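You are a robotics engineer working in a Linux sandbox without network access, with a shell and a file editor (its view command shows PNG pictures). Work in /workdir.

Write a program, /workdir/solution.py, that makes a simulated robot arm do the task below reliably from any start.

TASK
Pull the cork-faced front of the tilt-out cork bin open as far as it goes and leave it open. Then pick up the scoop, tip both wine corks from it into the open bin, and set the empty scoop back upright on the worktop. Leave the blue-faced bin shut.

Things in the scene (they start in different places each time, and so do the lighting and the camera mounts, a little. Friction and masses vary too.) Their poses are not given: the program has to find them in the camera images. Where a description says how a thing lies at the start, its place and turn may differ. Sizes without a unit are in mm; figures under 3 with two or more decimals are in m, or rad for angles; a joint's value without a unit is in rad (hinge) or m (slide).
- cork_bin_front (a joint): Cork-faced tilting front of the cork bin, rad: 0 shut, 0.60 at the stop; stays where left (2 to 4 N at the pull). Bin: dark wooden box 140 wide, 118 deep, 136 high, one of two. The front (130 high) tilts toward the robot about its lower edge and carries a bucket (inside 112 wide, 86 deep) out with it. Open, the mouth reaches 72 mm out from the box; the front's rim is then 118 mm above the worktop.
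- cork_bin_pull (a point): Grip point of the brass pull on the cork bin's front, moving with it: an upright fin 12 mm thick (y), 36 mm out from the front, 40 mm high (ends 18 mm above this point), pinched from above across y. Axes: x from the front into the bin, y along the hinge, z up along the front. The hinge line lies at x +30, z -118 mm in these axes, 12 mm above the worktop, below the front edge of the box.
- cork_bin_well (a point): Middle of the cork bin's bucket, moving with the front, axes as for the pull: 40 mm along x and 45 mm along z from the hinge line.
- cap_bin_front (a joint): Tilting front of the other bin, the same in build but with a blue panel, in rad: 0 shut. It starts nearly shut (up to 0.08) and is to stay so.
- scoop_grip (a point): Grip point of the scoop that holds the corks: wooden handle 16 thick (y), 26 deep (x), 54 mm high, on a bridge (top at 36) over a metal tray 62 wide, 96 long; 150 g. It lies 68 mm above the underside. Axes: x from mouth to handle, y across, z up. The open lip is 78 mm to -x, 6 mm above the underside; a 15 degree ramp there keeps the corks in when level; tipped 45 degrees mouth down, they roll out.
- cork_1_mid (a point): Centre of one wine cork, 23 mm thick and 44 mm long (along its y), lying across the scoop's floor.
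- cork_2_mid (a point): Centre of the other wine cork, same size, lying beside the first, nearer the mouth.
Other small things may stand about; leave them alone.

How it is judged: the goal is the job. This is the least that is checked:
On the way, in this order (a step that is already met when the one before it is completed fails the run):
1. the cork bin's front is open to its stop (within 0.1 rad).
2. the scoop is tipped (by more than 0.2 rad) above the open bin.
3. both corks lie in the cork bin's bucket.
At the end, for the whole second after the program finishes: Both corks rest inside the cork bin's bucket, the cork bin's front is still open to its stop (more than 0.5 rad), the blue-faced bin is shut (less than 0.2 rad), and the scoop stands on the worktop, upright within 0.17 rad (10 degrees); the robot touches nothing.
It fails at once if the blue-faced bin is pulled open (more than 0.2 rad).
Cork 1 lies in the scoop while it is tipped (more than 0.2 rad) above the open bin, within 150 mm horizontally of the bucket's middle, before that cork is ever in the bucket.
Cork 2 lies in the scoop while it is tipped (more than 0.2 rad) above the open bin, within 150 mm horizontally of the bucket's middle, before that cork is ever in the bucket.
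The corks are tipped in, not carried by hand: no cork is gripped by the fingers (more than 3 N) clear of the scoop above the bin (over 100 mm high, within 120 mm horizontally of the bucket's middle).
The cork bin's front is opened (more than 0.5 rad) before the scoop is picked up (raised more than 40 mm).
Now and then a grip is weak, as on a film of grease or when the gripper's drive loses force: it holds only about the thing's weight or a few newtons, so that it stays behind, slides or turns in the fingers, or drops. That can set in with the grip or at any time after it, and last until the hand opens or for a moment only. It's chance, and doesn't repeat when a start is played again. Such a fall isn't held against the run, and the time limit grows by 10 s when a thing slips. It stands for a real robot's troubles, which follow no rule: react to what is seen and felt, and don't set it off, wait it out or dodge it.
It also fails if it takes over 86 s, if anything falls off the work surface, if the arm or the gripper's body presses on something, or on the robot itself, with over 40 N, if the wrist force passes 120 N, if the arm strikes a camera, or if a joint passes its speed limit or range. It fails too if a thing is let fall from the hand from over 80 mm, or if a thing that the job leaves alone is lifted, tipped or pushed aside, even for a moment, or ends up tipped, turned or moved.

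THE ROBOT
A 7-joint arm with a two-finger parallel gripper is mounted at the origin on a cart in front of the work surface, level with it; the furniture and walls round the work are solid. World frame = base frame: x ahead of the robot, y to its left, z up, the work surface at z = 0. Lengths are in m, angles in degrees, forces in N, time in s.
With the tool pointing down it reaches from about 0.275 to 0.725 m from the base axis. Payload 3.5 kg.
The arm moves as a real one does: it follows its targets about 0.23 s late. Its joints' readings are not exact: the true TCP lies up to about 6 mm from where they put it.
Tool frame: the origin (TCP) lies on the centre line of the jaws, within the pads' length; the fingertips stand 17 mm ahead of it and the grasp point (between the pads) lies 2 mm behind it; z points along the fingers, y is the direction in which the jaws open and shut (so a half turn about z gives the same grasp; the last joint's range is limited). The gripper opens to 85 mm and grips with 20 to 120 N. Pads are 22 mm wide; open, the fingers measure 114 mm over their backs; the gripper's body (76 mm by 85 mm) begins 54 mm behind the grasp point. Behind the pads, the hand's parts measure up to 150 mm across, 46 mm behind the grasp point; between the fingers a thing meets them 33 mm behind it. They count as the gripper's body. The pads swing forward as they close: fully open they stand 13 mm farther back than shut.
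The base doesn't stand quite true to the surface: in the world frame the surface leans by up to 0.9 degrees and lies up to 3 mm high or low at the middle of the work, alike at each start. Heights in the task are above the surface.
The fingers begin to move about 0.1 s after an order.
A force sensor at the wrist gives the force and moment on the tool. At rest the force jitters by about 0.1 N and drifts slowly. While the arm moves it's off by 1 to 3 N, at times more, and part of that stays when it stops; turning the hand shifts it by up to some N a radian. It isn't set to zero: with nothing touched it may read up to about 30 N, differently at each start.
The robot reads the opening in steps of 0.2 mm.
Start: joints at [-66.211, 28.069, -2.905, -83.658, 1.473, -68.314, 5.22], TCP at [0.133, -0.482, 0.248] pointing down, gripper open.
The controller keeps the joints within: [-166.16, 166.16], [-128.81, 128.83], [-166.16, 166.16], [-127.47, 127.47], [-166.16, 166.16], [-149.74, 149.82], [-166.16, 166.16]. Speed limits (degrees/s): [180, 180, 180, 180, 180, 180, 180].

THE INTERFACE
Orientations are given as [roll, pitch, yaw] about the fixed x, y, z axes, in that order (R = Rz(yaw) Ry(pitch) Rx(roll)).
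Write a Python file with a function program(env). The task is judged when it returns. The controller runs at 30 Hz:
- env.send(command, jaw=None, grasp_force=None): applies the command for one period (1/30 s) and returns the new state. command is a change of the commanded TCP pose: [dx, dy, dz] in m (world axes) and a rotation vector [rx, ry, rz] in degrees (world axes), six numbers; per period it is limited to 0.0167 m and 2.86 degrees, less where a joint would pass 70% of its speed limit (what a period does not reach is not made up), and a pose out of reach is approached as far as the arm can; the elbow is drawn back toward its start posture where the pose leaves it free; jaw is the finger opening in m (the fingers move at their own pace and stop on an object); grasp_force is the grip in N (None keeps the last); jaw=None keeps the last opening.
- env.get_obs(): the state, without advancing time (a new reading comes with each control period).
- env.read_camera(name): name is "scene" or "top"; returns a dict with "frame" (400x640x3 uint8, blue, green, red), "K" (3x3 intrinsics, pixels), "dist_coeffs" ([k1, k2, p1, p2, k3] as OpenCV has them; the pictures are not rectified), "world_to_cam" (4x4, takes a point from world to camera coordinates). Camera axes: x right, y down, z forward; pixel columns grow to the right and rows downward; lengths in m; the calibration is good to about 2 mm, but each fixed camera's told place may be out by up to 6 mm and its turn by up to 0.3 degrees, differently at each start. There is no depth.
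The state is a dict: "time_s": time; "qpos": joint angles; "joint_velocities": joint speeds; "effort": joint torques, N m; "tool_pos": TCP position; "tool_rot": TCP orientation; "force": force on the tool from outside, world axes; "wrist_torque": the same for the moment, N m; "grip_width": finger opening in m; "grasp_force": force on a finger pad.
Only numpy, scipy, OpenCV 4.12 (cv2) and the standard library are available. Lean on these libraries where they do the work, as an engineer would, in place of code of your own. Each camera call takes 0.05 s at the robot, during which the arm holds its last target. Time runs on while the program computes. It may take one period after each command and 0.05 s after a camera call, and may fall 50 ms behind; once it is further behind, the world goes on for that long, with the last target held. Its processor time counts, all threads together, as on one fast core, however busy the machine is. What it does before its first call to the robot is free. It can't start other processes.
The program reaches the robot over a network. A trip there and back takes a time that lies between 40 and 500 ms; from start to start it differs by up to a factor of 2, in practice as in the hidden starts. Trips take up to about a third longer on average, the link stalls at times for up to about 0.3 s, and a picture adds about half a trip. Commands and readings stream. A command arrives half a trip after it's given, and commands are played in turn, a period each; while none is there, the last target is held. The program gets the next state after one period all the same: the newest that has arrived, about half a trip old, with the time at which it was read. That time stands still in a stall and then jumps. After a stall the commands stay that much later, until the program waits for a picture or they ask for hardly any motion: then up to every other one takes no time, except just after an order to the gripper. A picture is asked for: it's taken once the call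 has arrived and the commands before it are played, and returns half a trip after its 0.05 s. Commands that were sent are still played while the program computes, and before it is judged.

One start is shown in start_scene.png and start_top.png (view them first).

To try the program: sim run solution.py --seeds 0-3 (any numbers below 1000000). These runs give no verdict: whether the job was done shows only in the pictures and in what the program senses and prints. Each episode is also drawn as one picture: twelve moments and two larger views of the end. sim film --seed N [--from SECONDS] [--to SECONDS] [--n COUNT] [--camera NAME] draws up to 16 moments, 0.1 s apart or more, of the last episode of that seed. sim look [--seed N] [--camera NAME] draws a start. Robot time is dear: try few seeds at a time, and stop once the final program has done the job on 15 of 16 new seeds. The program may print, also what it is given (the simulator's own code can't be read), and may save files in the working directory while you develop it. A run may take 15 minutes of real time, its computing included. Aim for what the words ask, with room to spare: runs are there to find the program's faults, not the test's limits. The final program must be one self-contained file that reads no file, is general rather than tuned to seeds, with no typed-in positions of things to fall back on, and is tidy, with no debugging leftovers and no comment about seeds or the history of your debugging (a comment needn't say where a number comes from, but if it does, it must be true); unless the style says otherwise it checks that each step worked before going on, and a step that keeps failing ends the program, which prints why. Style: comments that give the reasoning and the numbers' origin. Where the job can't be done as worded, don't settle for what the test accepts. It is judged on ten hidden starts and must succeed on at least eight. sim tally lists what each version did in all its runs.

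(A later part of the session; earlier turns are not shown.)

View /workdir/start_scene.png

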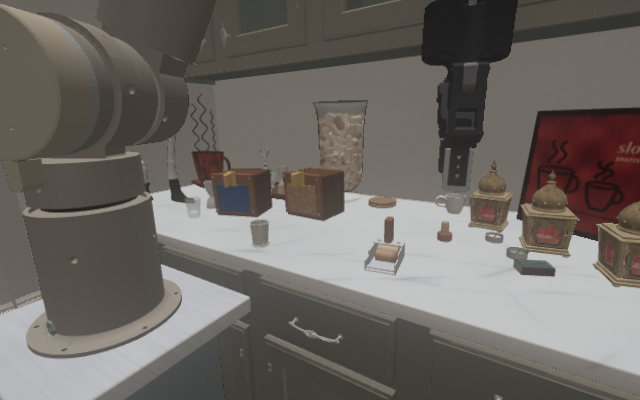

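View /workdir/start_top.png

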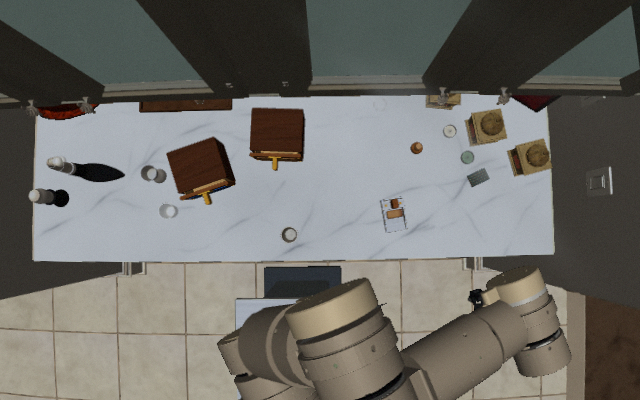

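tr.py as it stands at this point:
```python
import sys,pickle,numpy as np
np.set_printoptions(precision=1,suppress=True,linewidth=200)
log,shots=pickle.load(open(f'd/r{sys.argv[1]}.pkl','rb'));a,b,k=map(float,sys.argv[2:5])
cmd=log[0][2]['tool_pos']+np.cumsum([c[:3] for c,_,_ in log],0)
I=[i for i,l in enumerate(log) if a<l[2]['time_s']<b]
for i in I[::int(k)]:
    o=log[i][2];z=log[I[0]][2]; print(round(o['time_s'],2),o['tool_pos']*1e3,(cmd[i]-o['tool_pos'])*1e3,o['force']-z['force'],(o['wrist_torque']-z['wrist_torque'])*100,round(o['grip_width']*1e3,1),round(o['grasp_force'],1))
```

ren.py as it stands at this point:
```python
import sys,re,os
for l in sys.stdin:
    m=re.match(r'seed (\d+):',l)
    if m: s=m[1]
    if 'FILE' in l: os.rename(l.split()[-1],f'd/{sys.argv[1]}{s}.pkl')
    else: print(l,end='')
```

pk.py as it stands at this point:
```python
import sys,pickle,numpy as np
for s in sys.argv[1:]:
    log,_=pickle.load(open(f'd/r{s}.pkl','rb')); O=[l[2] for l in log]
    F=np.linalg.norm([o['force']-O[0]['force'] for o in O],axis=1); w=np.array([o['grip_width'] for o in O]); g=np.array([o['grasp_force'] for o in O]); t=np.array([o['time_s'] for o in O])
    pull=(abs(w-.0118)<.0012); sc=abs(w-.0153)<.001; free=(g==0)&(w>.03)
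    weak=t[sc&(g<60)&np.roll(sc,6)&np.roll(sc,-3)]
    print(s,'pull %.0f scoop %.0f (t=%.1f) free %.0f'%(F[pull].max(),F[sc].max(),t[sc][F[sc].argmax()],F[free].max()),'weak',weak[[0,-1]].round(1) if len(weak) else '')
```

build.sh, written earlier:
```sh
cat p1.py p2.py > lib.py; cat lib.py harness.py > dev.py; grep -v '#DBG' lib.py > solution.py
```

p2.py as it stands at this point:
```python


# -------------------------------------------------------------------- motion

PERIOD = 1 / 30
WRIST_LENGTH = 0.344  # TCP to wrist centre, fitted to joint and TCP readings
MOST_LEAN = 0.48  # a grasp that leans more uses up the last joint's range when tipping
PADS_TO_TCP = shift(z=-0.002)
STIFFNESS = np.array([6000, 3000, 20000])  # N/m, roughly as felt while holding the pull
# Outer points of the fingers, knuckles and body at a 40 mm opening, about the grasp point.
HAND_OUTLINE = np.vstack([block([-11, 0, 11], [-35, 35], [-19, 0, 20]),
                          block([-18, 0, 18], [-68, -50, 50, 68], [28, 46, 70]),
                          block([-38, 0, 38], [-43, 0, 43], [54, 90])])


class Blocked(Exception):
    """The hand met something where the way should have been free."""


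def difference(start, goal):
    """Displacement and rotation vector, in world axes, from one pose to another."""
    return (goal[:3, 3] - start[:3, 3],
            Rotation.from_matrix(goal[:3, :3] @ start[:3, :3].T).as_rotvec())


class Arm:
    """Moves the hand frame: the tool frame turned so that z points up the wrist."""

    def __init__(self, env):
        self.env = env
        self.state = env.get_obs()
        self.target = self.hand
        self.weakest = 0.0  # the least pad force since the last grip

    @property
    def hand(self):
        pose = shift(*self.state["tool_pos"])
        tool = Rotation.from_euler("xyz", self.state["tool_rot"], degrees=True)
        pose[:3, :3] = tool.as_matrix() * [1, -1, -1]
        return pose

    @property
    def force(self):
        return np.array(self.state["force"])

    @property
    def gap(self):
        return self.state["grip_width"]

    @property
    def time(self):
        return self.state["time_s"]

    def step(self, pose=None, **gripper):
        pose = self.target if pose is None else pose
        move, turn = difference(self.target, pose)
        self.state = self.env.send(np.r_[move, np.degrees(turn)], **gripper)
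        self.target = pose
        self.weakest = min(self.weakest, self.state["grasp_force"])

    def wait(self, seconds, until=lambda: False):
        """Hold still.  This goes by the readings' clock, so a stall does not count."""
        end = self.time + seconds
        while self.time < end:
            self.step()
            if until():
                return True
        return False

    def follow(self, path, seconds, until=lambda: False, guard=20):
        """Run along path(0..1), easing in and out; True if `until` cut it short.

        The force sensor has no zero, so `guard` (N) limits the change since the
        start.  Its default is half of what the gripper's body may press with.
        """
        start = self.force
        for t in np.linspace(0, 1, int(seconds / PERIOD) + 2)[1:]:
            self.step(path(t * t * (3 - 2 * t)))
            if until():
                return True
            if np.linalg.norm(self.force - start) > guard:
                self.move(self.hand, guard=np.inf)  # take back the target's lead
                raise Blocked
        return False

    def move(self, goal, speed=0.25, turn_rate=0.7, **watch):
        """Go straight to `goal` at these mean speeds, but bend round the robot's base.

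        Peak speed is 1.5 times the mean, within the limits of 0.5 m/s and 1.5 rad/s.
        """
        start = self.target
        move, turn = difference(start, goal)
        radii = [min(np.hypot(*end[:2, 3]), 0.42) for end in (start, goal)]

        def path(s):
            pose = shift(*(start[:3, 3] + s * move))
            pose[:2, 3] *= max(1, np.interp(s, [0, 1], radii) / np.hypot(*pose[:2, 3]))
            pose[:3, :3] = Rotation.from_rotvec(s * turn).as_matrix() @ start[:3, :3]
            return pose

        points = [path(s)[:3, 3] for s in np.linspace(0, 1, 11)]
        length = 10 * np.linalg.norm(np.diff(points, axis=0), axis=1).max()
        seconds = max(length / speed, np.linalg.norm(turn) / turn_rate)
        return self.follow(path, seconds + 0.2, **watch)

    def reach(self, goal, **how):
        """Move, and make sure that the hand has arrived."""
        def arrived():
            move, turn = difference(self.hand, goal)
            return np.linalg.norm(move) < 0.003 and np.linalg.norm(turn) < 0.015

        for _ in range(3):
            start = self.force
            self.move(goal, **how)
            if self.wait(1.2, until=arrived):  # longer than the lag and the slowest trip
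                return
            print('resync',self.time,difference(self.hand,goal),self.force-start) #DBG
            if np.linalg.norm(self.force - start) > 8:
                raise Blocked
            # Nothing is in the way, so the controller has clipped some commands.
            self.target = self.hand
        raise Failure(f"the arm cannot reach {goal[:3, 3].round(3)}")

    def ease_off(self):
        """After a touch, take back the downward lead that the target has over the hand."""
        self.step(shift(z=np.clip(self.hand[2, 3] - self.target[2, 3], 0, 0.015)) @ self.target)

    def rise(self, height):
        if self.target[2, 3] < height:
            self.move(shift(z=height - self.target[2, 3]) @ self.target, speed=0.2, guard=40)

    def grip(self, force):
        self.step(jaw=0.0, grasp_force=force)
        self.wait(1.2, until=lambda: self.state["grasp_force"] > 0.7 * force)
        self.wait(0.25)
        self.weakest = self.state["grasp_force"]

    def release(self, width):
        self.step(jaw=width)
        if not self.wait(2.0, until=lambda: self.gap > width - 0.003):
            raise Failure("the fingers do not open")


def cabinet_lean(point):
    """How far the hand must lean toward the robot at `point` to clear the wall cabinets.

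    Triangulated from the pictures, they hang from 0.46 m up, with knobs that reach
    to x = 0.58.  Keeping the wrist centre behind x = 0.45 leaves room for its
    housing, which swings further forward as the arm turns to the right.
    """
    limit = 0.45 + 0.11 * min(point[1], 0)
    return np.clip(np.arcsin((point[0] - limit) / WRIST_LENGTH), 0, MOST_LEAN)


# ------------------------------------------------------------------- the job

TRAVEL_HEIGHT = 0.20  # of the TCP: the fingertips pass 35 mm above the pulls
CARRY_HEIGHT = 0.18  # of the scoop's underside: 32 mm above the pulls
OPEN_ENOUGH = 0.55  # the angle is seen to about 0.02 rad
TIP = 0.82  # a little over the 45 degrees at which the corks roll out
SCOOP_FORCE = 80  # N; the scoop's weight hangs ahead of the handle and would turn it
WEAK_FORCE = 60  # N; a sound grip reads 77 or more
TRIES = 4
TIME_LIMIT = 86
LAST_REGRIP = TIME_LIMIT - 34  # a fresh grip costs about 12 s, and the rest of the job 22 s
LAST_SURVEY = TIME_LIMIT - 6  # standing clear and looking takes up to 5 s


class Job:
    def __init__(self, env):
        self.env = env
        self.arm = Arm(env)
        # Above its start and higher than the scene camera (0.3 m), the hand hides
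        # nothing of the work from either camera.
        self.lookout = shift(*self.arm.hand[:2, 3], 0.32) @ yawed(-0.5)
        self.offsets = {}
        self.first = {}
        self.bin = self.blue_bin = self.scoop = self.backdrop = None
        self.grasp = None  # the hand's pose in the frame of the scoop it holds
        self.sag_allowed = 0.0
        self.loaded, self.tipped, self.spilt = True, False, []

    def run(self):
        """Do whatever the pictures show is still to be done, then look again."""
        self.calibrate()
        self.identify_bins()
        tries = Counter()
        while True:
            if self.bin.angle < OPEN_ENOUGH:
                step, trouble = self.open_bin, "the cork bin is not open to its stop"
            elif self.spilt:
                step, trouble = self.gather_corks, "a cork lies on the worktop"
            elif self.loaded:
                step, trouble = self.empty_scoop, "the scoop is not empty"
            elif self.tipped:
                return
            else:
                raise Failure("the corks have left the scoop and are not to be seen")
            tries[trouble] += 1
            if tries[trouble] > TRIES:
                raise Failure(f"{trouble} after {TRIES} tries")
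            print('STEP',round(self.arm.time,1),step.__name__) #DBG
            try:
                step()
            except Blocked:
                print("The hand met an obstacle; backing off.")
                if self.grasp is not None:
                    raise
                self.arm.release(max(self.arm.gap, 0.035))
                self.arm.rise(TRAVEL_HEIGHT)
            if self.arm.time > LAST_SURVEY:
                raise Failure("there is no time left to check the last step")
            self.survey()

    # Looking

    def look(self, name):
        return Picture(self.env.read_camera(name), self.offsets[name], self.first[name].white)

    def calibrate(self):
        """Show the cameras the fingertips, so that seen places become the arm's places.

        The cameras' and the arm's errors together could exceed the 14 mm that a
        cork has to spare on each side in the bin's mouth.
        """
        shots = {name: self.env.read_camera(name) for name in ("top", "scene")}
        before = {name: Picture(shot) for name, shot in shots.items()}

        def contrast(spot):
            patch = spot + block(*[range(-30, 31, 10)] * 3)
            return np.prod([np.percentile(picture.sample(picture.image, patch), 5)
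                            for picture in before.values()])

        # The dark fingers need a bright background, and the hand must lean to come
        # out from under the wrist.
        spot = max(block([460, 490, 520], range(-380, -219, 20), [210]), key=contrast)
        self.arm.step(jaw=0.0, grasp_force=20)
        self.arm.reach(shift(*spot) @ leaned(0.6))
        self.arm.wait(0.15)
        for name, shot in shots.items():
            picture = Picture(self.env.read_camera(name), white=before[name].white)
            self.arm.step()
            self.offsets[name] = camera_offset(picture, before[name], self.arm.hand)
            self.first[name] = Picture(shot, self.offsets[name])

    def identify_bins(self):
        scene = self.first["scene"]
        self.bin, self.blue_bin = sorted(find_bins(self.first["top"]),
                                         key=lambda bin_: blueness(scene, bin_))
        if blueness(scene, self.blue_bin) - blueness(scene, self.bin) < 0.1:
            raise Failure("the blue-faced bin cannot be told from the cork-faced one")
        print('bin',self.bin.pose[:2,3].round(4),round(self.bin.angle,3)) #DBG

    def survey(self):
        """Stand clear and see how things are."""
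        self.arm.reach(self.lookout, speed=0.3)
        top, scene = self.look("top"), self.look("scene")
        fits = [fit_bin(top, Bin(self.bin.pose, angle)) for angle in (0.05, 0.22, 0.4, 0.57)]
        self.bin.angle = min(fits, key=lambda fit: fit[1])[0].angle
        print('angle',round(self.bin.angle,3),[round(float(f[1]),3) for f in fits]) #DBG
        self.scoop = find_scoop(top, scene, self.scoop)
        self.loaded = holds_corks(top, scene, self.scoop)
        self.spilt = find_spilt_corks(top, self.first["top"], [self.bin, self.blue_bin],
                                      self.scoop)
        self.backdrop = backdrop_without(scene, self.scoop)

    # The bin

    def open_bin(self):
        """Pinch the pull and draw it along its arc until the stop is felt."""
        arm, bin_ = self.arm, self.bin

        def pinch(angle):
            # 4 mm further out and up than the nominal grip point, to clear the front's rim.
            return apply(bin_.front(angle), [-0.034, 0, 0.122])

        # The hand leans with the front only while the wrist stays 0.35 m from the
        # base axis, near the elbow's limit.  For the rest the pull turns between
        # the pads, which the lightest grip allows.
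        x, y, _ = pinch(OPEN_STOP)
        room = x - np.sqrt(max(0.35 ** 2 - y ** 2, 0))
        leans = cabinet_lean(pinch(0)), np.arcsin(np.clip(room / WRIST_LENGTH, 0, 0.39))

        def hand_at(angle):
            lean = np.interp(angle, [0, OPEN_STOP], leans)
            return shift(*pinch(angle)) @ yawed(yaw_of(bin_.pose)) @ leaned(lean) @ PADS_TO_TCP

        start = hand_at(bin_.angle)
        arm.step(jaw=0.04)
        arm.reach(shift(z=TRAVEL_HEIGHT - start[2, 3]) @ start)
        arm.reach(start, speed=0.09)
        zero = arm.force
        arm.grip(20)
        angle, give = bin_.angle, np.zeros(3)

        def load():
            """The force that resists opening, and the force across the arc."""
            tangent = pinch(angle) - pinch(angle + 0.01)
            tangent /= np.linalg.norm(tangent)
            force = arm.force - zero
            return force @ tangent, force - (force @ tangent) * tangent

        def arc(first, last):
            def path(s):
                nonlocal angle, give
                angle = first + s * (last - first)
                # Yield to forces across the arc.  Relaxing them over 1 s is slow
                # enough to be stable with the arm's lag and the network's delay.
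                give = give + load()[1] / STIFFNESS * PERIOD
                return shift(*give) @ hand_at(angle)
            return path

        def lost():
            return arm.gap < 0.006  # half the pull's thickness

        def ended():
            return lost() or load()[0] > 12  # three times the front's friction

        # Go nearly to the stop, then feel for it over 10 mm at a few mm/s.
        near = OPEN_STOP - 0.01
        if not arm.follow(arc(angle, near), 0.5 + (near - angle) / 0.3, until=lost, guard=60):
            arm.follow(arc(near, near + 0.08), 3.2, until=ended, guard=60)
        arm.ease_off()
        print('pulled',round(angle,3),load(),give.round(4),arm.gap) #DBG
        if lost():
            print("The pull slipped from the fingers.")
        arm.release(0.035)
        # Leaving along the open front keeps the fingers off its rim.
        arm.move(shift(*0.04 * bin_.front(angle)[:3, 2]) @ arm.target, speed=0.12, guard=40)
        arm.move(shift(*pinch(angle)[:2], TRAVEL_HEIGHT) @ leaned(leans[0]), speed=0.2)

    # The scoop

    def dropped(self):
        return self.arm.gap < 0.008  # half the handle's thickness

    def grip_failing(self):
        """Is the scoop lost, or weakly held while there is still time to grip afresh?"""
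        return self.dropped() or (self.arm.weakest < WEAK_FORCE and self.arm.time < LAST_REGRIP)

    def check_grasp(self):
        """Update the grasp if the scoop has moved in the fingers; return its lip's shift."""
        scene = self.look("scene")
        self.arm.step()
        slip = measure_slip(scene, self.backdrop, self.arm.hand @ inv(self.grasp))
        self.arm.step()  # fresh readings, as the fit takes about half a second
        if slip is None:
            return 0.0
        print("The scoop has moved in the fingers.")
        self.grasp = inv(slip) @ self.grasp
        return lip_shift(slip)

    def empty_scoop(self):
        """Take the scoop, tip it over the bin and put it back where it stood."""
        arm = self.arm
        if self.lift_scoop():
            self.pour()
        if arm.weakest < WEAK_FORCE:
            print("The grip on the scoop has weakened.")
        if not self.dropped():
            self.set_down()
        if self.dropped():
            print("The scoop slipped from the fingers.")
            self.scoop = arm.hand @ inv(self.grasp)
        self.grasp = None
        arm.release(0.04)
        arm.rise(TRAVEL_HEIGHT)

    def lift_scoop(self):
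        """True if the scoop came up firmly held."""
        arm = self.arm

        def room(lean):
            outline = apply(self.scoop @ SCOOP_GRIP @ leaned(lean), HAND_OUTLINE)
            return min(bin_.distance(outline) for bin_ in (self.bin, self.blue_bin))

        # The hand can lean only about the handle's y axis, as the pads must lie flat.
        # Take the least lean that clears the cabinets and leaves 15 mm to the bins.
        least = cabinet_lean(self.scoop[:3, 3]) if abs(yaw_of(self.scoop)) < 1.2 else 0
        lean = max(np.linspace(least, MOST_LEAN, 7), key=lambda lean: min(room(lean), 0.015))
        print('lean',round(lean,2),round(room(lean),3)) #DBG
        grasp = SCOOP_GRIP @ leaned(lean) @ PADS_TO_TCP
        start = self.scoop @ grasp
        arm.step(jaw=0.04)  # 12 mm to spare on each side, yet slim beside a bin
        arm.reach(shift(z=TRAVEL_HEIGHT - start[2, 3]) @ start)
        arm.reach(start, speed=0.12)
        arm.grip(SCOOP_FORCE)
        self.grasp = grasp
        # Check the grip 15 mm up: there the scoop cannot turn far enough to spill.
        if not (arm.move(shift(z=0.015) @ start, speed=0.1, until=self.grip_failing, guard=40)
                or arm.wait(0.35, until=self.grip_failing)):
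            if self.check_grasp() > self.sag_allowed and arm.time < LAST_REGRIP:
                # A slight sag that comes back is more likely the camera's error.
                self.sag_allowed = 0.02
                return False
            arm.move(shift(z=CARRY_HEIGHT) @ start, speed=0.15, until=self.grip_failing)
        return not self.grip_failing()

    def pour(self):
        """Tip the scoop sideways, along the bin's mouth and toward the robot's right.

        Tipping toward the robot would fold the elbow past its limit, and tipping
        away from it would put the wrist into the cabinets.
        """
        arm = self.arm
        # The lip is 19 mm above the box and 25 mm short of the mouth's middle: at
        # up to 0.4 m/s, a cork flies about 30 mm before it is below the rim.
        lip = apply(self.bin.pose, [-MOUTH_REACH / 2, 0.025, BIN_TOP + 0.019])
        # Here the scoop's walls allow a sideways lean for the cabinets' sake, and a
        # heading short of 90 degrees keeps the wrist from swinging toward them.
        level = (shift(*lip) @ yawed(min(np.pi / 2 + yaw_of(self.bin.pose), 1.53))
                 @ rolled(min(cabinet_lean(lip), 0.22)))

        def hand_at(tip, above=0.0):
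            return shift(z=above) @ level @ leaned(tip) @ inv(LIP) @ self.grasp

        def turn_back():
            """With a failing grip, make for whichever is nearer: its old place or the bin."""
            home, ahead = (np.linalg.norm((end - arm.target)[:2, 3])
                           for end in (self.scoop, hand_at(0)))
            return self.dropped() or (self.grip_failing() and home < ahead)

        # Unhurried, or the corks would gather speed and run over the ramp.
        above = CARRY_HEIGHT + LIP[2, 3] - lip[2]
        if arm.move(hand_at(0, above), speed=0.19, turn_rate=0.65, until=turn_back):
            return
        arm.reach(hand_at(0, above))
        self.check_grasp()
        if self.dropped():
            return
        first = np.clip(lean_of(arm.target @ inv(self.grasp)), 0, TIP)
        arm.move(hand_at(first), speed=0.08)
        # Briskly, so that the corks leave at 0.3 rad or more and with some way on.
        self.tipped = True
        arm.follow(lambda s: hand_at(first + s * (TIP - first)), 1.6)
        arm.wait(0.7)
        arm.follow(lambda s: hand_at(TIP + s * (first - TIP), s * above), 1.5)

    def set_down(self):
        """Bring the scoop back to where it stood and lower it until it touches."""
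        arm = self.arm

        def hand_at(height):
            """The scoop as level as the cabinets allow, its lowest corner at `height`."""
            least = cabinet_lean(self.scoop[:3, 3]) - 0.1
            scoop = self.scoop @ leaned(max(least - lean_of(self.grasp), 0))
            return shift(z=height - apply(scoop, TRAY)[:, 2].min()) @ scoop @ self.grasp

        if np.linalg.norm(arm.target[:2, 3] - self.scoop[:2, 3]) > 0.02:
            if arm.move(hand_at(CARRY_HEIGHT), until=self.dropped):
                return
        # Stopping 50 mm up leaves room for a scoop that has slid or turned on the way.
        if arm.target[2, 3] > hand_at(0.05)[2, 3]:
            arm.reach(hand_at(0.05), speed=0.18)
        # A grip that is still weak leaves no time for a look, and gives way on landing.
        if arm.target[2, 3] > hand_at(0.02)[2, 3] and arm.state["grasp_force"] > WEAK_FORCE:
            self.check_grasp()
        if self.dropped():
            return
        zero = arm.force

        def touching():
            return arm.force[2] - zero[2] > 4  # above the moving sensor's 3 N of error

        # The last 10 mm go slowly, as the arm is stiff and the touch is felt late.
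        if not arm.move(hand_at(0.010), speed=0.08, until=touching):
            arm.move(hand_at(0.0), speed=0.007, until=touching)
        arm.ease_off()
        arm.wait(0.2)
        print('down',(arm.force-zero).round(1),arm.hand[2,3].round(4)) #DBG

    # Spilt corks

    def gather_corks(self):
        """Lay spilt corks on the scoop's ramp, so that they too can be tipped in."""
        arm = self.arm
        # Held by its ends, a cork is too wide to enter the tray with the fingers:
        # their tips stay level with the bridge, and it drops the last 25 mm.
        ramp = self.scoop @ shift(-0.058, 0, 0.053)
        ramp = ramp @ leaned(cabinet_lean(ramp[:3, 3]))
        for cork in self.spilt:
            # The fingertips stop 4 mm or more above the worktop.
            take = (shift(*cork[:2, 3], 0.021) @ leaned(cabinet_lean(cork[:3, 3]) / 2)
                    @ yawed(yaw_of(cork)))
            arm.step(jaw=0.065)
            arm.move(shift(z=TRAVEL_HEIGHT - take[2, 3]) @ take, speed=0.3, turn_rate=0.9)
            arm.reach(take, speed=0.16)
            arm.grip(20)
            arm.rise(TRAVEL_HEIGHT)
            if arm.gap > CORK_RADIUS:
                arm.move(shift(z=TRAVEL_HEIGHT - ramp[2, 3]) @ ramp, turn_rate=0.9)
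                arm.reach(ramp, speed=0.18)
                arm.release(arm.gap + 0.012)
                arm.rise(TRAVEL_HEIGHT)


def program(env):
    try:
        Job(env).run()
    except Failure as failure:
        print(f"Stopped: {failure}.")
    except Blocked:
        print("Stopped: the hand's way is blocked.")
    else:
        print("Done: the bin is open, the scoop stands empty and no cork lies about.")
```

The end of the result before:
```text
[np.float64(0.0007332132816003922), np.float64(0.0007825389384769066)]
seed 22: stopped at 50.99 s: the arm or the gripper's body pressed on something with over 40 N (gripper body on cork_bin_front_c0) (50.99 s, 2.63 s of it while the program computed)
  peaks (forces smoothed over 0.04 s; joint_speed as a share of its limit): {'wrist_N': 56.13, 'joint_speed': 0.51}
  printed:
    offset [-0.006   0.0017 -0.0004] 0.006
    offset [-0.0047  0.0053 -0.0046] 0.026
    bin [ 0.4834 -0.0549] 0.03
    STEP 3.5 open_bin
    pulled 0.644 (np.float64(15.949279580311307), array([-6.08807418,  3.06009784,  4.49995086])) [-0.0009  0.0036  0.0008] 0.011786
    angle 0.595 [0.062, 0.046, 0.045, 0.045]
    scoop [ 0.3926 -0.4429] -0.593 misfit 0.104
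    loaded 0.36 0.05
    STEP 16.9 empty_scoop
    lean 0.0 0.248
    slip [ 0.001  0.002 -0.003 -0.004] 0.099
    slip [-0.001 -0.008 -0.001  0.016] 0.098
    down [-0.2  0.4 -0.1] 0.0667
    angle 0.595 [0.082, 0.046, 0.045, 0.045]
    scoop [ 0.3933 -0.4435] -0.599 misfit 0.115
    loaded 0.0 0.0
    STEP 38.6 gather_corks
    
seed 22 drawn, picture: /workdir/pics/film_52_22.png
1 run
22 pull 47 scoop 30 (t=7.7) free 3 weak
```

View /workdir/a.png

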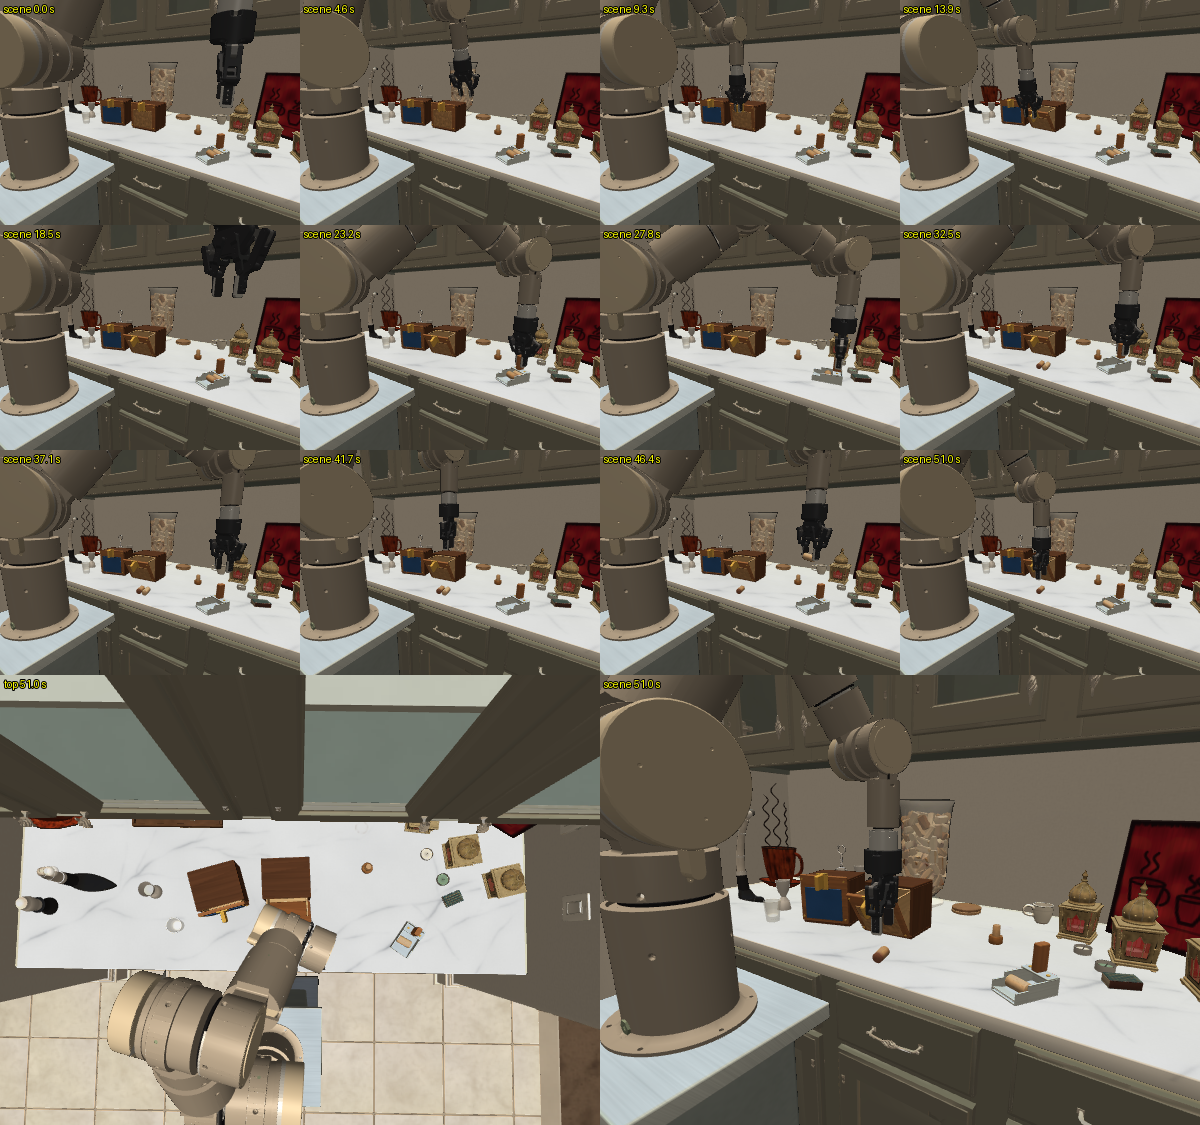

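```bash
cd /workdir; python3 tr.py 22 12.1 13.2 2
```

```text
12.12 [385.6 -56.6  92.1] [-2.5 -0.  -3.2] [0. 0. 0.] [0. 0. 0.] 11.8 24.7
12.19 [385.4 -56.6  91.9] [-2.4 -0.  -3.2] [-0.6  0.4  0.4] [ 0.5  9.  -0.2] 11.8 24.8
12.26 [385.2 -56.6  91.6] [-2.4 -0.  -3.1] [-0.4  0.5  0.1] [4.7 5.8 2.2] 11.8 24.8
12.32 [384.9 -56.6  91.4] [-2.3  0.  -3.1] [-0.7  1.3  5. ] [24.1  5.5  1.3] 11.8 25.7
12.39 [384.9 -56.6  91.3] [-2.5  0.  -3.3] [-1.4  2.9 13.8] [60.3 -6.6  7.1] 11.8 26.7
12.46 [384.9 -56.6  91.3] [-2.5  0.1  0.1] [-2.1  3.4 17.7] [71.9  0.6  6.3] 11.8 27.2
12.53 [384.9 -56.6  91.3] [-2.5  0.1  0.1] [-3.3  4.3 22.8] [88.7 12.2  8.5] 11.8 27.9
12.59 [385.  -56.6  91.3] [-2.5  0.1  0.1] [-4.4  5.1 28. ] [108.   21.9  12.8] 11.8 28.7
12.66 [385.  -56.6  91.2] [-2.5  0.1  0.1] [-5.7  5.9 33.1] [125.   33.8  12.7] 11.8 29.5
12.72 [384.9 -56.6  91.2] [-2.5  0.1  0.2] [-6.1  6.8 38.6] [144.7  31.6  15.9] 11.8 30.3
12.79 [384.9 -56.6  91.2] [-2.5  0.1  0.2] [-7.   7.4 43.8] [164.9  40.   19.3] 11.8 31.0
12.86 [384.9 -56.6  91.2] [-2.5  0.1  0.2] [-5.8  7.6 41. ] [169.6  24.8  20.4] 11.8 30.8
12.93 [381.5 -56.6  89.5] [0.9 0.1 1.8] [-6.9  0.  -3.6] [-29.1 152.5  28. ] 17.6 0.0
12.99 [380.7 -57.   90.2] [1.7 0.4 1.2] [-4.4 -0.5 -0.6] [-33.5 128.2  26.9] 27.6 0.0
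13.06 [379.7 -56.9  89.8] [2.5 0.3 1.9] [-5.4 -0.3 -2.7] [-30.5 135.2  27. ] 34.7 0.0
13.12 [379.5 -57.   90.1] [1.  0.3 3.9] [-5.1 -0.6 -1.6] [-30.5 132.2  27.5] 35.0 0.0
13.19 [379.1 -56.9  90.1] [-1.7  0.   8. ] [-5.4 -0.3 -2.2] [-31.4 135.7  27.8] 35.0 0.0
```

```bash
cd /workdir; python3 - <<'E'
s=open('p2.py').read()
a=s.index('    def ease_off');b=s.index('    def rise')
s=s[:a]+'''    def ease_off(self):
        """After a touch, take back the lead that the target has over the hand."""
        back = difference(self.target, self.hand)[0]
        steps = int(np.linalg.norm(back) / 0.012) + 1  # a command may ask for 16.7 mm
        for _ in range(steps):
            self.step(shift(*back / steps) @ self.target)

'''+s[b:]
s=s.replace("self.move(self.hand, guard=np.inf)  # take back the target's lead","self.ease_off()")
s=s.replace('''        def room(lean):
            outline = apply(self.scoop @ SCOOP_GRIP @ leaned(lean), HAND_OUTLINE)
            return min(bin_.distance(outline) for bin_ in (self.bin, self.blue_bin))
''','''        def room(lean):
            return self.clearance(self.scoop @ SCOOP_GRIP @ leaned(lean))
''')
s=s.replace('''    # The bin

''','''    def clearance(self, hand):
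        """How near the hand comes to a bin on its way straight down to this pose."""
        swept = np.vstack([apply(shift(z=above) @ hand, HAND_OUTLINE)
                           for above in np.arange(0, 0.15, 0.01)])
        return min(bin_.distance(swept) for bin_ in (self.bin, self.blue_bin))

    # The bin

''')
s=s.replace('''            arm.step(jaw=0.065)
''','''            # Opened to 65 mm, the hand is up to 12 mm wider each side than its outline.
            if self.clearance(take) < 0.016 or take[0, 3] > 0.56:
                raise Failure("a spilt cork lies too near a bin or the cabinets to be picked up")
            arm.step(jaw=0.065)
''')
open('p2.py','w').write(s)
E
sh build.sh; sed -i 's/shift(.40,-.42,.02)@yawed(-1.45)/shift(.40,-.56,.02)@yawed(-1.5)/' spill.txt; cat dev.py spill.txt > inj.py; sim run inj.py --seeds 22 | python3 ren.py r; python3 pk.py 22; cp $(ls -t pics/film*|head -1) a.png
```

View /workdir/a.png

```text
seed 22: stopped at 86.00 s: out of time (86.0 s, 4.86 s of it while the program computed)
  peaks (forces smoothed over 0.04 s; joint_speed as a share of its limit): {'wrist_N': 46.11, 'joint_speed': 0.64}
  printed:
    offset [-0.006   0.0017 -0.0004] 0.006
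    offset [-0.0047  0.0053 -0.0046] 0.026
    bin [ 0.4834 -0.0549] 0.03
    STEP 3.5 open_bin
    pulled 0.644 (np.float64(15.949279580311307), array([-6.08807418,  3.06009784,  4.49995086])) [-0.0009  0.0036  0.0008] 0.011786
    angle 0.595 [0.08, 0.046, 0.045, 0.045]
    scoop [ 0.3926 -0.4429] -0.593 misfit 0.104
    loaded 0.36 0.05
    STEP 16.9 empty_scoop
    lean 0.0 0.248
    slip [ 0.001  0.001 -0.003 -0.004] 0.1
    resync 33.6333 (array([ 0.00172303, -0.01201066, -0.00040322]), array([ 0.00544364,  0.00189301, -0.05822024])) [-0.23018605  0.07620087 -0.03007383]
    slip [-0.001  0.009 -0.003  0.016] 0.099
    down [-0.   0.   1.8] 0.0667
    angle 0.595 [0.061, 0.046, 0.045, 0.045]
    scoop [ 0.3936 -0.4426] -0.595 misfit 0.108
    loaded 0.0 0.0
    STEP 40.6 gather_corks
    angle 0.595 [0.063, 0.046, 0.045, 0.045]
    scoop [ 0.3934 -0.4424] -0.595 misfit 0.105
    loaded 0.27 0.43
    STEP 59.4 empty_scoop
    lean 0.0 0.247
    slip [ 0.001  0.003 -0.003  0.003] 0.108
    slip [-0.001  0.014  0.001  0.013] 0.094
    slip [-0.001 -0.007 -0.002  0.017] 0.105
    down [0.2 1.2 5.9] 0.0667
    
seed 22 drawn, picture: /workdir/pics/film_53_22.png
1 run
22 pull 47 scoop 30 (t=7.7) free 3 weak
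```

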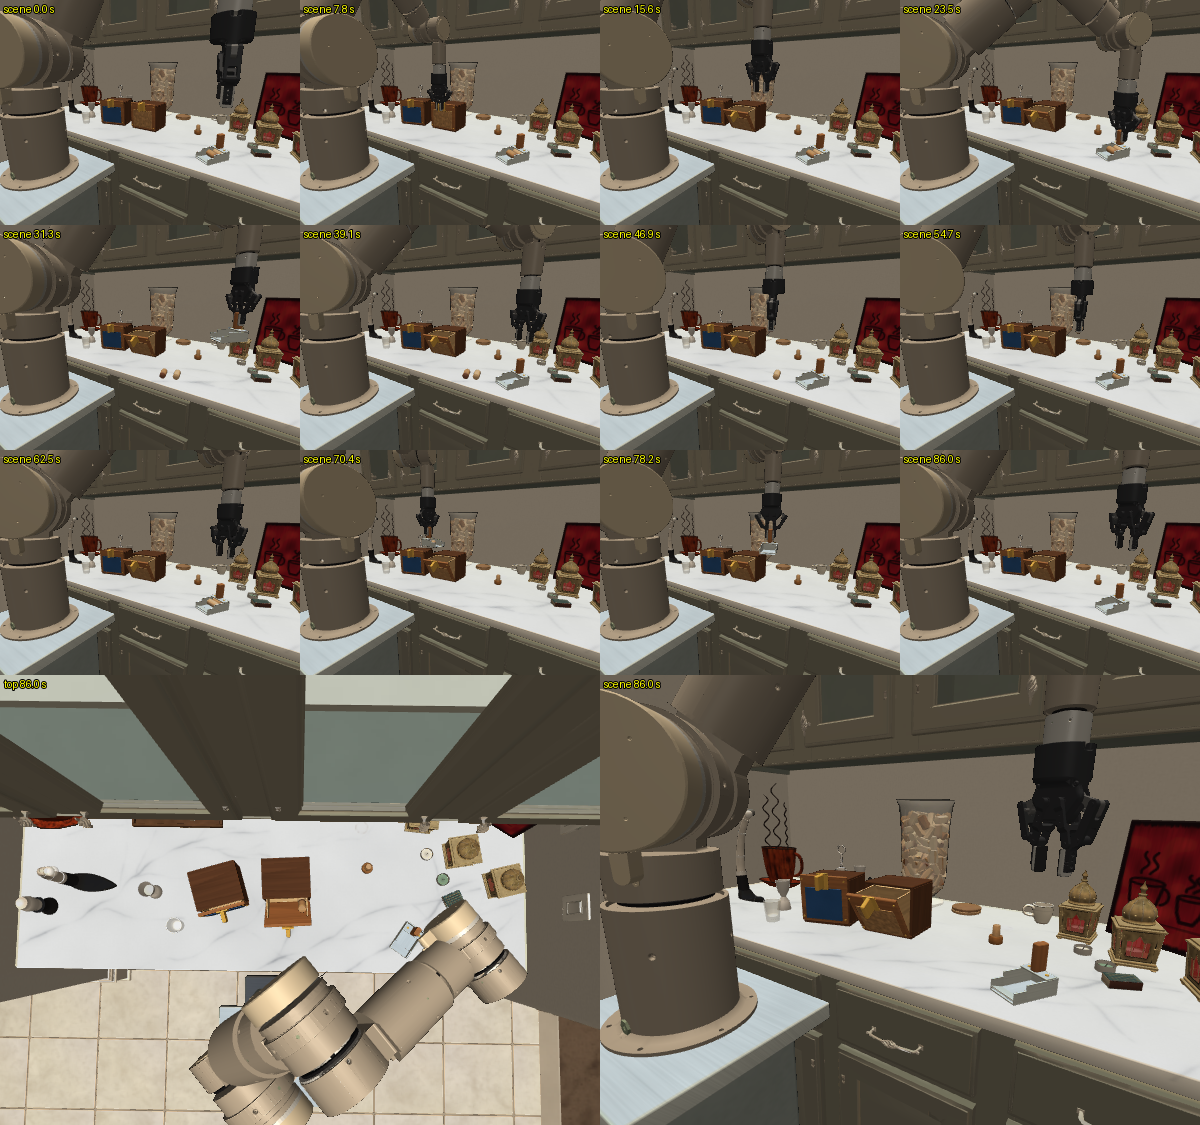

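```bash
cd /workdir; sed -n '/^# ---.* motion/,$p' solution.py; awk 'length>99' solution.py; wc -l solution.py; python3 -m pyflakes solution.py
```

```text
# -------------------------------------------------------------------- motion

PERIOD = 1 / 30
WRIST_LENGTH = 0.344  # TCP to wrist centre, fitted to joint and TCP readings
MOST_LEAN = 0.48  # a grasp that leans more uses up the last joint's range when tipping
PADS_TO_TCP = shift(z=-0.002)
STIFFNESS = np.array([6000, 3000, 20000])  # N/m, roughly as felt while holding the pull
# Outer points of the fingers, knuckles and body at a 40 mm opening, about the grasp point.
HAND_OUTLINE = np.vstack([block([-11, 0, 11], [-35, 35], [-19, 0, 20]),
                          block([-18, 0, 18], [-68, -50, 50, 68], [28, 46, 70]),
                          block([-38, 0, 38], [-43, 0, 43], [54, 90])])


class Blocked(Exception):
    """The hand met something where the way should have been free."""


def difference(start, goal):
    """Displacement and rotation vector, in world axes, from one pose to another."""
    return (goal[:3, 3] - start[:3, 3],
            Rotation.from_matrix(goal[:3, :3] @ start[:3, :3].T).as_rotvec())


class Arm:
    """Moves the hand frame: the tool frame turned so that z points up the wrist."""

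    def __init__(self, env):
        self.env = env
        self.state = env.get_obs()
        self.target = self.hand
        self.weakest = 0.0  # the least pad force since the last grip

    @property
    def hand(self):
        pose = shift(*self.state["tool_pos"])
        tool = Rotation.from_euler("xyz", self.state["tool_rot"], degrees=True)
        pose[:3, :3] = tool.as_matrix() * [1, -1, -1]
        return pose

    @property
    def force(self):
        return np.array(self.state["force"])

    @property
    def gap(self):
        return self.state["grip_width"]

    @property
    def time(self):
        return self.state["time_s"]

    def step(self, pose=None, **gripper):
        pose = self.target if pose is None else pose
        move, turn = difference(self.target, pose)
        self.state = self.env.send(np.r_[move, np.degrees(turn)], **gripper)
        self.target = pose
        self.weakest = min(self.weakest, self.state["grasp_force"])

    def wait(self, seconds, until=lambda: False):
        """Hold still.  This goes by the readings' clock, so a stall does not count."""
        end = self.time + seconds
        while self.time < end:
            self.step()
            if until():
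                return True
        return False

    def follow(self, path, seconds, until=lambda: False, guard=20):
        """Run along path(0..1), easing in and out; True if `until` cut it short.

        The force sensor has no zero, so `guard` (N) limits the change since the
        start.  Its default is half of what the gripper's body may press with.
        """
        start = self.force
        for t in np.linspace(0, 1, int(seconds / PERIOD) + 2)[1:]:
            self.step(path(t * t * (3 - 2 * t)))
            if until():
                return True
            if np.linalg.norm(self.force - start) > guard:
                self.ease_off()
                raise Blocked
        return False

    def move(self, goal, speed=0.25, turn_rate=0.7, **watch):
        """Go straight to `goal` at these mean speeds, but bend round the robot's base.

        Peak speed is 1.5 times the mean, within the limits of 0.5 m/s and 1.5 rad/s.
        """
        start = self.target
        move, turn = difference(start, goal)
        radii = [min(np.hypot(*end[:2, 3]), 0.42) for end in (start, goal)]

        def path(s):
            pose = shift(*(start[:3, 3] + s * move))
            pose[:2, 3] *= max(1, np.interp(s, [0, 1], radii) / np.hypot(*pose[:2, 3]))
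            pose[:3, :3] = Rotation.from_rotvec(s * turn).as_matrix() @ start[:3, :3]
            return pose

        points = [path(s)[:3, 3] for s in np.linspace(0, 1, 11)]
        length = 10 * np.linalg.norm(np.diff(points, axis=0), axis=1).max()
        seconds = max(length / speed, np.linalg.norm(turn) / turn_rate)
        return self.follow(path, seconds + 0.2, **watch)

    def reach(self, goal, **how):
        """Move, and make sure that the hand has arrived."""
        def arrived():
            move, turn = difference(self.hand, goal)
            return np.linalg.norm(move) < 0.003 and np.linalg.norm(turn) < 0.015

        for _ in range(3):
            start = self.force
            self.move(goal, **how)
            if self.wait(1.2, until=arrived):  # longer than the lag and the slowest trip
                return
            if np.linalg.norm(self.force - start) > 8:
                raise Blocked
            # Nothing is in the way, so the controller has clipped some commands.
            self.target = self.hand
        raise Failure(f"the arm cannot reach {goal[:3, 3].round(3)}")

    def ease_off(self):
        """After a touch, take back the lead that the target has over the hand."""
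        back = difference(self.target, self.hand)[0]
        steps = int(np.linalg.norm(back) / 0.012) + 1  # a command may ask for 16.7 mm
        for _ in range(steps):
            self.step(shift(*back / steps) @ self.target)

    def rise(self, height):
        if self.target[2, 3] < height:
            self.move(shift(z=height - self.target[2, 3]) @ self.target, speed=0.2, guard=40)

    def grip(self, force):
        self.step(jaw=0.0, grasp_force=force)
        self.wait(1.2, until=lambda: self.state["grasp_force"] > 0.7 * force)
        self.wait(0.25)
        self.weakest = self.state["grasp_force"]

    def release(self, width):
        self.step(jaw=width)
        if not self.wait(2.0, until=lambda: self.gap > width - 0.003):
            raise Failure("the fingers do not open")


def cabinet_lean(point):
    """How far the hand must lean toward the robot at `point` to clear the wall cabinets.

    Triangulated from the pictures, they hang from 0.46 m up, with knobs that reach
    to x = 0.58.  Keeping the wrist centre behind x = 0.45 leaves room for its
    housing, which swings further forward as the arm turns to the right.
    """
    limit = 0.45 + 0.11 * min(point[1], 0)
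    return np.clip(np.arcsin((point[0] - limit) / WRIST_LENGTH), 0, MOST_LEAN)


# ------------------------------------------------------------------- the job

TRAVEL_HEIGHT = 0.20  # of the TCP: the fingertips pass 35 mm above the pulls
CARRY_HEIGHT = 0.18  # of the scoop's underside: 32 mm above the pulls
OPEN_ENOUGH = 0.55  # the angle is seen to about 0.02 rad
TIP = 0.82  # a little over the 45 degrees at which the corks roll out
SCOOP_FORCE = 80  # N; the scoop's weight hangs ahead of the handle and would turn it
WEAK_FORCE = 60  # N; a sound grip reads 77 or more
TRIES = 4
TIME_LIMIT = 86
LAST_REGRIP = TIME_LIMIT - 34  # a fresh grip costs about 12 s, and the rest of the job 22 s
LAST_SURVEY = TIME_LIMIT - 6  # standing clear and looking takes up to 5 s


class Job:
    def __init__(self, env):
        self.env = env
        self.arm = Arm(env)
        # Above its start and higher than the scene camera (0.3 m), the hand hides
        # nothing of the work from either camera.
        self.lookout = shift(*self.arm.hand[:2, 3], 0.32) @ yawed(-0.5)
        self.offsets = {}
        self.first = {}
        self.bin = self.blue_bin = self.scoop = self.backdrop = None
        self.grasp = None  # the hand's pose in the frame of the scoop it holds
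        self.sag_allowed = 0.0
        self.loaded, self.tipped, self.spilt = True, False, []

    def run(self):
        """Do whatever the pictures show is still to be done, then look again."""
        self.calibrate()
        self.identify_bins()
        tries = Counter()
        while True:
            if self.bin.angle < OPEN_ENOUGH:
                step, trouble = self.open_bin, "the cork bin is not open to its stop"
            elif self.spilt:
                step, trouble = self.gather_corks, "a cork lies on the worktop"
            elif self.loaded:
                step, trouble = self.empty_scoop, "the scoop is not empty"
            elif self.tipped:
                return
            else:
                raise Failure("the corks have left the scoop and are not to be seen")
            tries[trouble] += 1
            if tries[trouble] > TRIES:
                raise Failure(f"{trouble} after {TRIES} tries")
            try:
                step()
            except Blocked:
                print("The hand met an obstacle; backing off.")
                if self.grasp is not None:
                    raise
                self.arm.release(max(self.arm.gap, 0.035))
                self.arm.rise(TRAVEL_HEIGHT)
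            if self.arm.time > LAST_SURVEY:
                raise Failure("there is no time left to check the last step")
            self.survey()

    # Looking

    def look(self, name):
        return Picture(self.env.read_camera(name), self.offsets[name], self.first[name].white)

    def calibrate(self):
        """Show the cameras the fingertips, so that seen places become the arm's places.

        The cameras' and the arm's errors together could exceed the 14 mm that a
        cork has to spare on each side in the bin's mouth.
        """
        shots = {name: self.env.read_camera(name) for name in ("top", "scene")}
        before = {name: Picture(shot) for name, shot in shots.items()}

        def contrast(spot):
            patch = spot + block(*[range(-30, 31, 10)] * 3)
            return np.prod([np.percentile(picture.sample(picture.image, patch), 5)
                            for picture in before.values()])

        # The dark fingers need a bright background, and the hand must lean to come
        # out from under the wrist.
        spot = max(block([460, 490, 520], range(-380, -219, 20), [210]), key=contrast)
        self.arm.step(jaw=0.0, grasp_force=20)
        self.arm.reach(shift(*spot) @ leaned(0.6))
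        self.arm.wait(0.15)
        for name, shot in shots.items():
            picture = Picture(self.env.read_camera(name), white=before[name].white)
            self.arm.step()
            self.offsets[name] = camera_offset(picture, before[name], self.arm.hand)
            self.first[name] = Picture(shot, self.offsets[name])

    def identify_bins(self):
        scene = self.first["scene"]
        self.bin, self.blue_bin = sorted(find_bins(self.first["top"]),
                                         key=lambda bin_: blueness(scene, bin_))
        if blueness(scene, self.blue_bin) - blueness(scene, self.bin) < 0.1:
            raise Failure("the blue-faced bin cannot be told from the cork-faced one")

    def survey(self):
        """Stand clear and see how things are."""
        self.arm.reach(self.lookout, speed=0.3)
        top, scene = self.look("top"), self.look("scene")
        fits = [fit_bin(top, Bin(self.bin.pose, angle)) for angle in (0.05, 0.22, 0.4, 0.57)]
        self.bin.angle = min(fits, key=lambda fit: fit[1])[0].angle
        self.scoop = find_scoop(top, scene, self.scoop)
        self.loaded = holds_corks(top, scene, self.scoop)
        self.spilt = find_spilt_corks(top, self.first["top"], [self.bin, self.blue_bin],
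                                      self.scoop)
        self.backdrop = backdrop_without(scene, self.scoop)

    def clearance(self, hand):
        """How near the hand comes to a bin on its way straight down to this pose."""
        swept = np.vstack([apply(shift(z=above) @ hand, HAND_OUTLINE)
                           for above in np.arange(0, 0.15, 0.01)])
        return min(bin_.distance(swept) for bin_ in (self.bin, self.blue_bin))

    # The bin

    def open_bin(self):
        """Pinch the pull and draw it along its arc until the stop is felt."""
        arm, bin_ = self.arm, self.bin

        def pinch(angle):
            # 4 mm further out and up than the nominal grip point, to clear the front's rim.
            return apply(bin_.front(angle), [-0.034, 0, 0.122])

        # The hand leans with the front only while the wrist stays 0.35 m from the
        # base axis, near the elbow's limit.  For the rest the pull turns between
        # the pads, which the lightest grip allows.
        x, y, _ = pinch(OPEN_STOP)
        room = x - np.sqrt(max(0.35 ** 2 - y ** 2, 0))
        leans = cabinet_lean(pinch(0)), np.arcsin(np.clip(room / WRIST_LENGTH, 0, 0.39))

        def hand_at(angle):
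            lean = np.interp(angle, [0, OPEN_STOP], leans)
            return shift(*pinch(angle)) @ yawed(yaw_of(bin_.pose)) @ leaned(lean) @ PADS_TO_TCP

        start = hand_at(bin_.angle)
        arm.step(jaw=0.04)
        arm.reach(shift(z=TRAVEL_HEIGHT - start[2, 3]) @ start)
        arm.reach(start, speed=0.09)
        zero = arm.force
        arm.grip(20)
        angle, give = bin_.angle, np.zeros(3)

        def load():
            """The force that resists opening, and the force across the arc."""
            tangent = pinch(angle) - pinch(angle + 0.01)
            tangent /= np.linalg.norm(tangent)
            force = arm.force - zero
            return force @ tangent, force - (force @ tangent) * tangent

        def arc(first, last):
            def path(s):
                nonlocal angle, give
                angle = first + s * (last - first)
                # Yield to forces across the arc.  Relaxing them over 1 s is slow
                # enough to be stable with the arm's lag and the network's delay.
                give = give + load()[1] / STIFFNESS * PERIOD
                return shift(*give) @ hand_at(angle)
            return path

        def lost():
            return arm.gap < 0.006  # half the pull's thickness

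        def ended():
            return lost() or load()[0] > 12  # three times the front's friction

        # Go nearly to the stop, then feel for it over 10 mm at a few mm/s.
        near = OPEN_STOP - 0.01
        if not arm.follow(arc(angle, near), 0.5 + (near - angle) / 0.3, until=lost, guard=60):
            arm.follow(arc(near, near + 0.08), 3.2, until=ended, guard=60)
        arm.ease_off()
        if lost():
            print("The pull slipped from the fingers.")
        arm.release(0.035)
        # Leaving along the open front keeps the fingers off its rim.
        arm.move(shift(*0.04 * bin_.front(angle)[:3, 2]) @ arm.target, speed=0.12, guard=40)
        arm.move(shift(*pinch(angle)[:2], TRAVEL_HEIGHT) @ leaned(leans[0]), speed=0.2)

    # The scoop

    def dropped(self):
        return self.arm.gap < 0.008  # half the handle's thickness

    def grip_failing(self):
        """Is the scoop lost, or weakly held while there is still time to grip afresh?"""
        return self.dropped() or (self.arm.weakest < WEAK_FORCE and self.arm.time < LAST_REGRIP)

    def check_grasp(self):
        """Update the grasp if the scoop has moved in the fingers; return its lip's shift."""
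        scene = self.look("scene")
        self.arm.step()
        slip = measure_slip(scene, self.backdrop, self.arm.hand @ inv(self.grasp))
        self.arm.step()  # fresh readings, as the fit takes about half a second
        if slip is None:
            return 0.0
        print("The scoop has moved in the fingers.")
        self.grasp = inv(slip) @ self.grasp
        return lip_shift(slip)

    def empty_scoop(self):
        """Take the scoop, tip it over the bin and put it back where it stood."""
        arm = self.arm
        if self.lift_scoop():
            self.pour()
        if arm.weakest < WEAK_FORCE:
            print("The grip on the scoop has weakened.")
        if not self.dropped():
            self.set_down()
        if self.dropped():
            print("The scoop slipped from the fingers.")
            self.scoop = arm.hand @ inv(self.grasp)
        self.grasp = None
        arm.release(0.04)
        arm.rise(TRAVEL_HEIGHT)

    def lift_scoop(self):
        """True if the scoop came up firmly held."""
        arm = self.arm

        def room(lean):
            return self.clearance(self.scoop @ SCOOP_GRIP @ leaned(lean))

        # The hand can lean only about the handle's y axis, as the pads must lie flat.
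        # Take the least lean that clears the cabinets and leaves 15 mm to the bins.
        least = cabinet_lean(self.scoop[:3, 3]) if abs(yaw_of(self.scoop)) < 1.2 else 0
        lean = max(np.linspace(least, MOST_LEAN, 7), key=lambda lean: min(room(lean), 0.015))
        grasp = SCOOP_GRIP @ leaned(lean) @ PADS_TO_TCP
        start = self.scoop @ grasp
        arm.step(jaw=0.04)  # 12 mm to spare on each side, yet slim beside a bin
        arm.reach(shift(z=TRAVEL_HEIGHT - start[2, 3]) @ start)
        arm.reach(start, speed=0.12)
        arm.grip(SCOOP_FORCE)
        self.grasp = grasp
        # Check the grip 15 mm up: there the scoop cannot turn far enough to spill.
        if not (arm.move(shift(z=0.015) @ start, speed=0.1, until=self.grip_failing, guard=40)
                or arm.wait(0.35, until=self.grip_failing)):
            if self.check_grasp() > self.sag_allowed and arm.time < LAST_REGRIP:
                # A slight sag that comes back is more likely the camera's error.
                self.sag_allowed = 0.02
                return False
            arm.move(shift(z=CARRY_HEIGHT) @ start, speed=0.15, until=self.grip_failing)
        return not self.grip_failing()

    def pour(self):
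        """Tip the scoop sideways, along the bin's mouth and toward the robot's right.

        Tipping toward the robot would fold the elbow past its limit, and tipping
        away from it would put the wrist into the cabinets.
        """
        arm = self.arm
        # The lip is 19 mm above the box and 25 mm short of the mouth's middle: at
        # up to 0.4 m/s, a cork flies about 30 mm before it is below the rim.
        lip = apply(self.bin.pose, [-MOUTH_REACH / 2, 0.025, BIN_TOP + 0.019])
        # Here the scoop's walls allow a sideways lean for the cabinets' sake, and a
        # heading short of 90 degrees keeps the wrist from swinging toward them.
        level = (shift(*lip) @ yawed(min(np.pi / 2 + yaw_of(self.bin.pose), 1.53))
                 @ rolled(min(cabinet_lean(lip), 0.22)))

        def hand_at(tip, above=0.0):
            return shift(z=above) @ level @ leaned(tip) @ inv(LIP) @ self.grasp

        def turn_back():
            """With a failing grip, make for whichever is nearer: its old place or the bin."""
            home, ahead = (np.linalg.norm((end - arm.target)[:2, 3])
                           for end in (self.scoop, hand_at(0)))
            return self.dropped() or (self.grip_failing() and home < ahead)

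        # Unhurried, or the corks would gather speed and run over the ramp.
        above = CARRY_HEIGHT + LIP[2, 3] - lip[2]
        if arm.move(hand_at(0, above), speed=0.19, turn_rate=0.65, until=turn_back):
            return
        arm.reach(hand_at(0, above))
        self.check_grasp()
        if self.dropped():
            return
        first = np.clip(lean_of(arm.target @ inv(self.grasp)), 0, TIP)
        arm.move(hand_at(first), speed=0.08)
        # Briskly, so that the corks leave at 0.3 rad or more and with some way on.
        self.tipped = True
        arm.follow(lambda s: hand_at(first + s * (TIP - first)), 1.6)
        arm.wait(0.7)
        arm.follow(lambda s: hand_at(TIP + s * (first - TIP), s * above), 1.5)

    def set_down(self):
        """Bring the scoop back to where it stood and lower it until it touches."""
        arm = self.arm

        def hand_at(height):
            """The scoop as level as the cabinets allow, its lowest corner at `height`."""
            least = cabinet_lean(self.scoop[:3, 3]) - 0.1
            scoop = self.scoop @ leaned(max(least - lean_of(self.grasp), 0))
            return shift(z=height - apply(scoop, TRAY)[:, 2].min()) @ scoop @ self.grasp

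        if np.linalg.norm(arm.target[:2, 3] - self.scoop[:2, 3]) > 0.02:
            if arm.move(hand_at(CARRY_HEIGHT), until=self.dropped):
                return
        # Stopping 50 mm up leaves room for a scoop that has slid or turned on the way.
        if arm.target[2, 3] > hand_at(0.05)[2, 3]:
            arm.reach(hand_at(0.05), speed=0.18)
        # A grip that is still weak leaves no time for a look, and gives way on landing.
        if arm.target[2, 3] > hand_at(0.02)[2, 3] and arm.state["grasp_force"] > WEAK_FORCE:
            self.check_grasp()
        if self.dropped():
            return
        zero = arm.force

        def touching():
            return arm.force[2] - zero[2] > 4  # above the moving sensor's 3 N of error

        # The last 10 mm go slowly, as the arm is stiff and the touch is felt late.
        if not arm.move(hand_at(0.010), speed=0.08, until=touching):
            arm.move(hand_at(0.0), speed=0.007, until=touching)
        arm.ease_off()
        arm.wait(0.2)

    # Spilt corks

    def gather_corks(self):
        """Lay spilt corks on the scoop's ramp, so that they too can be tipped in."""
        arm = self.arm
        # Held by its ends, a cork is too wide to enter the tray with the fingers:
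        # their tips stay level with the bridge, and it drops the last 25 mm.
        ramp = self.scoop @ shift(-0.058, 0, 0.053)
        ramp = ramp @ leaned(cabinet_lean(ramp[:3, 3]))
        for cork in self.spilt:
            # The fingertips stop 4 mm or more above the worktop.
            take = (shift(*cork[:2, 3], 0.021) @ leaned(cabinet_lean(cork[:3, 3]) / 2)
                    @ yawed(yaw_of(cork)))
            # Opened to 65 mm, the hand is up to 12 mm wider each side than its outline.
            if self.clearance(take) < 0.016 or take[0, 3] > 0.56:
                raise Failure("a spilt cork lies too near a bin or the cabinets to be picked up")
            arm.step(jaw=0.065)
            arm.move(shift(z=TRAVEL_HEIGHT - take[2, 3]) @ take, speed=0.3, turn_rate=0.9)
            arm.reach(take, speed=0.16)
            arm.grip(20)
            arm.rise(TRAVEL_HEIGHT)
            if arm.gap > CORK_RADIUS:
                arm.move(shift(z=TRAVEL_HEIGHT - ramp[2, 3]) @ ramp, turn_rate=0.9)
                arm.reach(ramp, speed=0.18)
                arm.release(arm.gap + 0.012)
                arm.rise(TRAVEL_HEIGHT)


def program(env):
    try:
        Job(env).run()
    except Failure as failure:
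        print(f"Stopped: {failure}.")
    except Blocked:
        print("Stopped: the hand's way is blocked.")
    else:
        print("Done: the bin is open, the scoop stands empty and no cork lies about.")
975 solution.py
```

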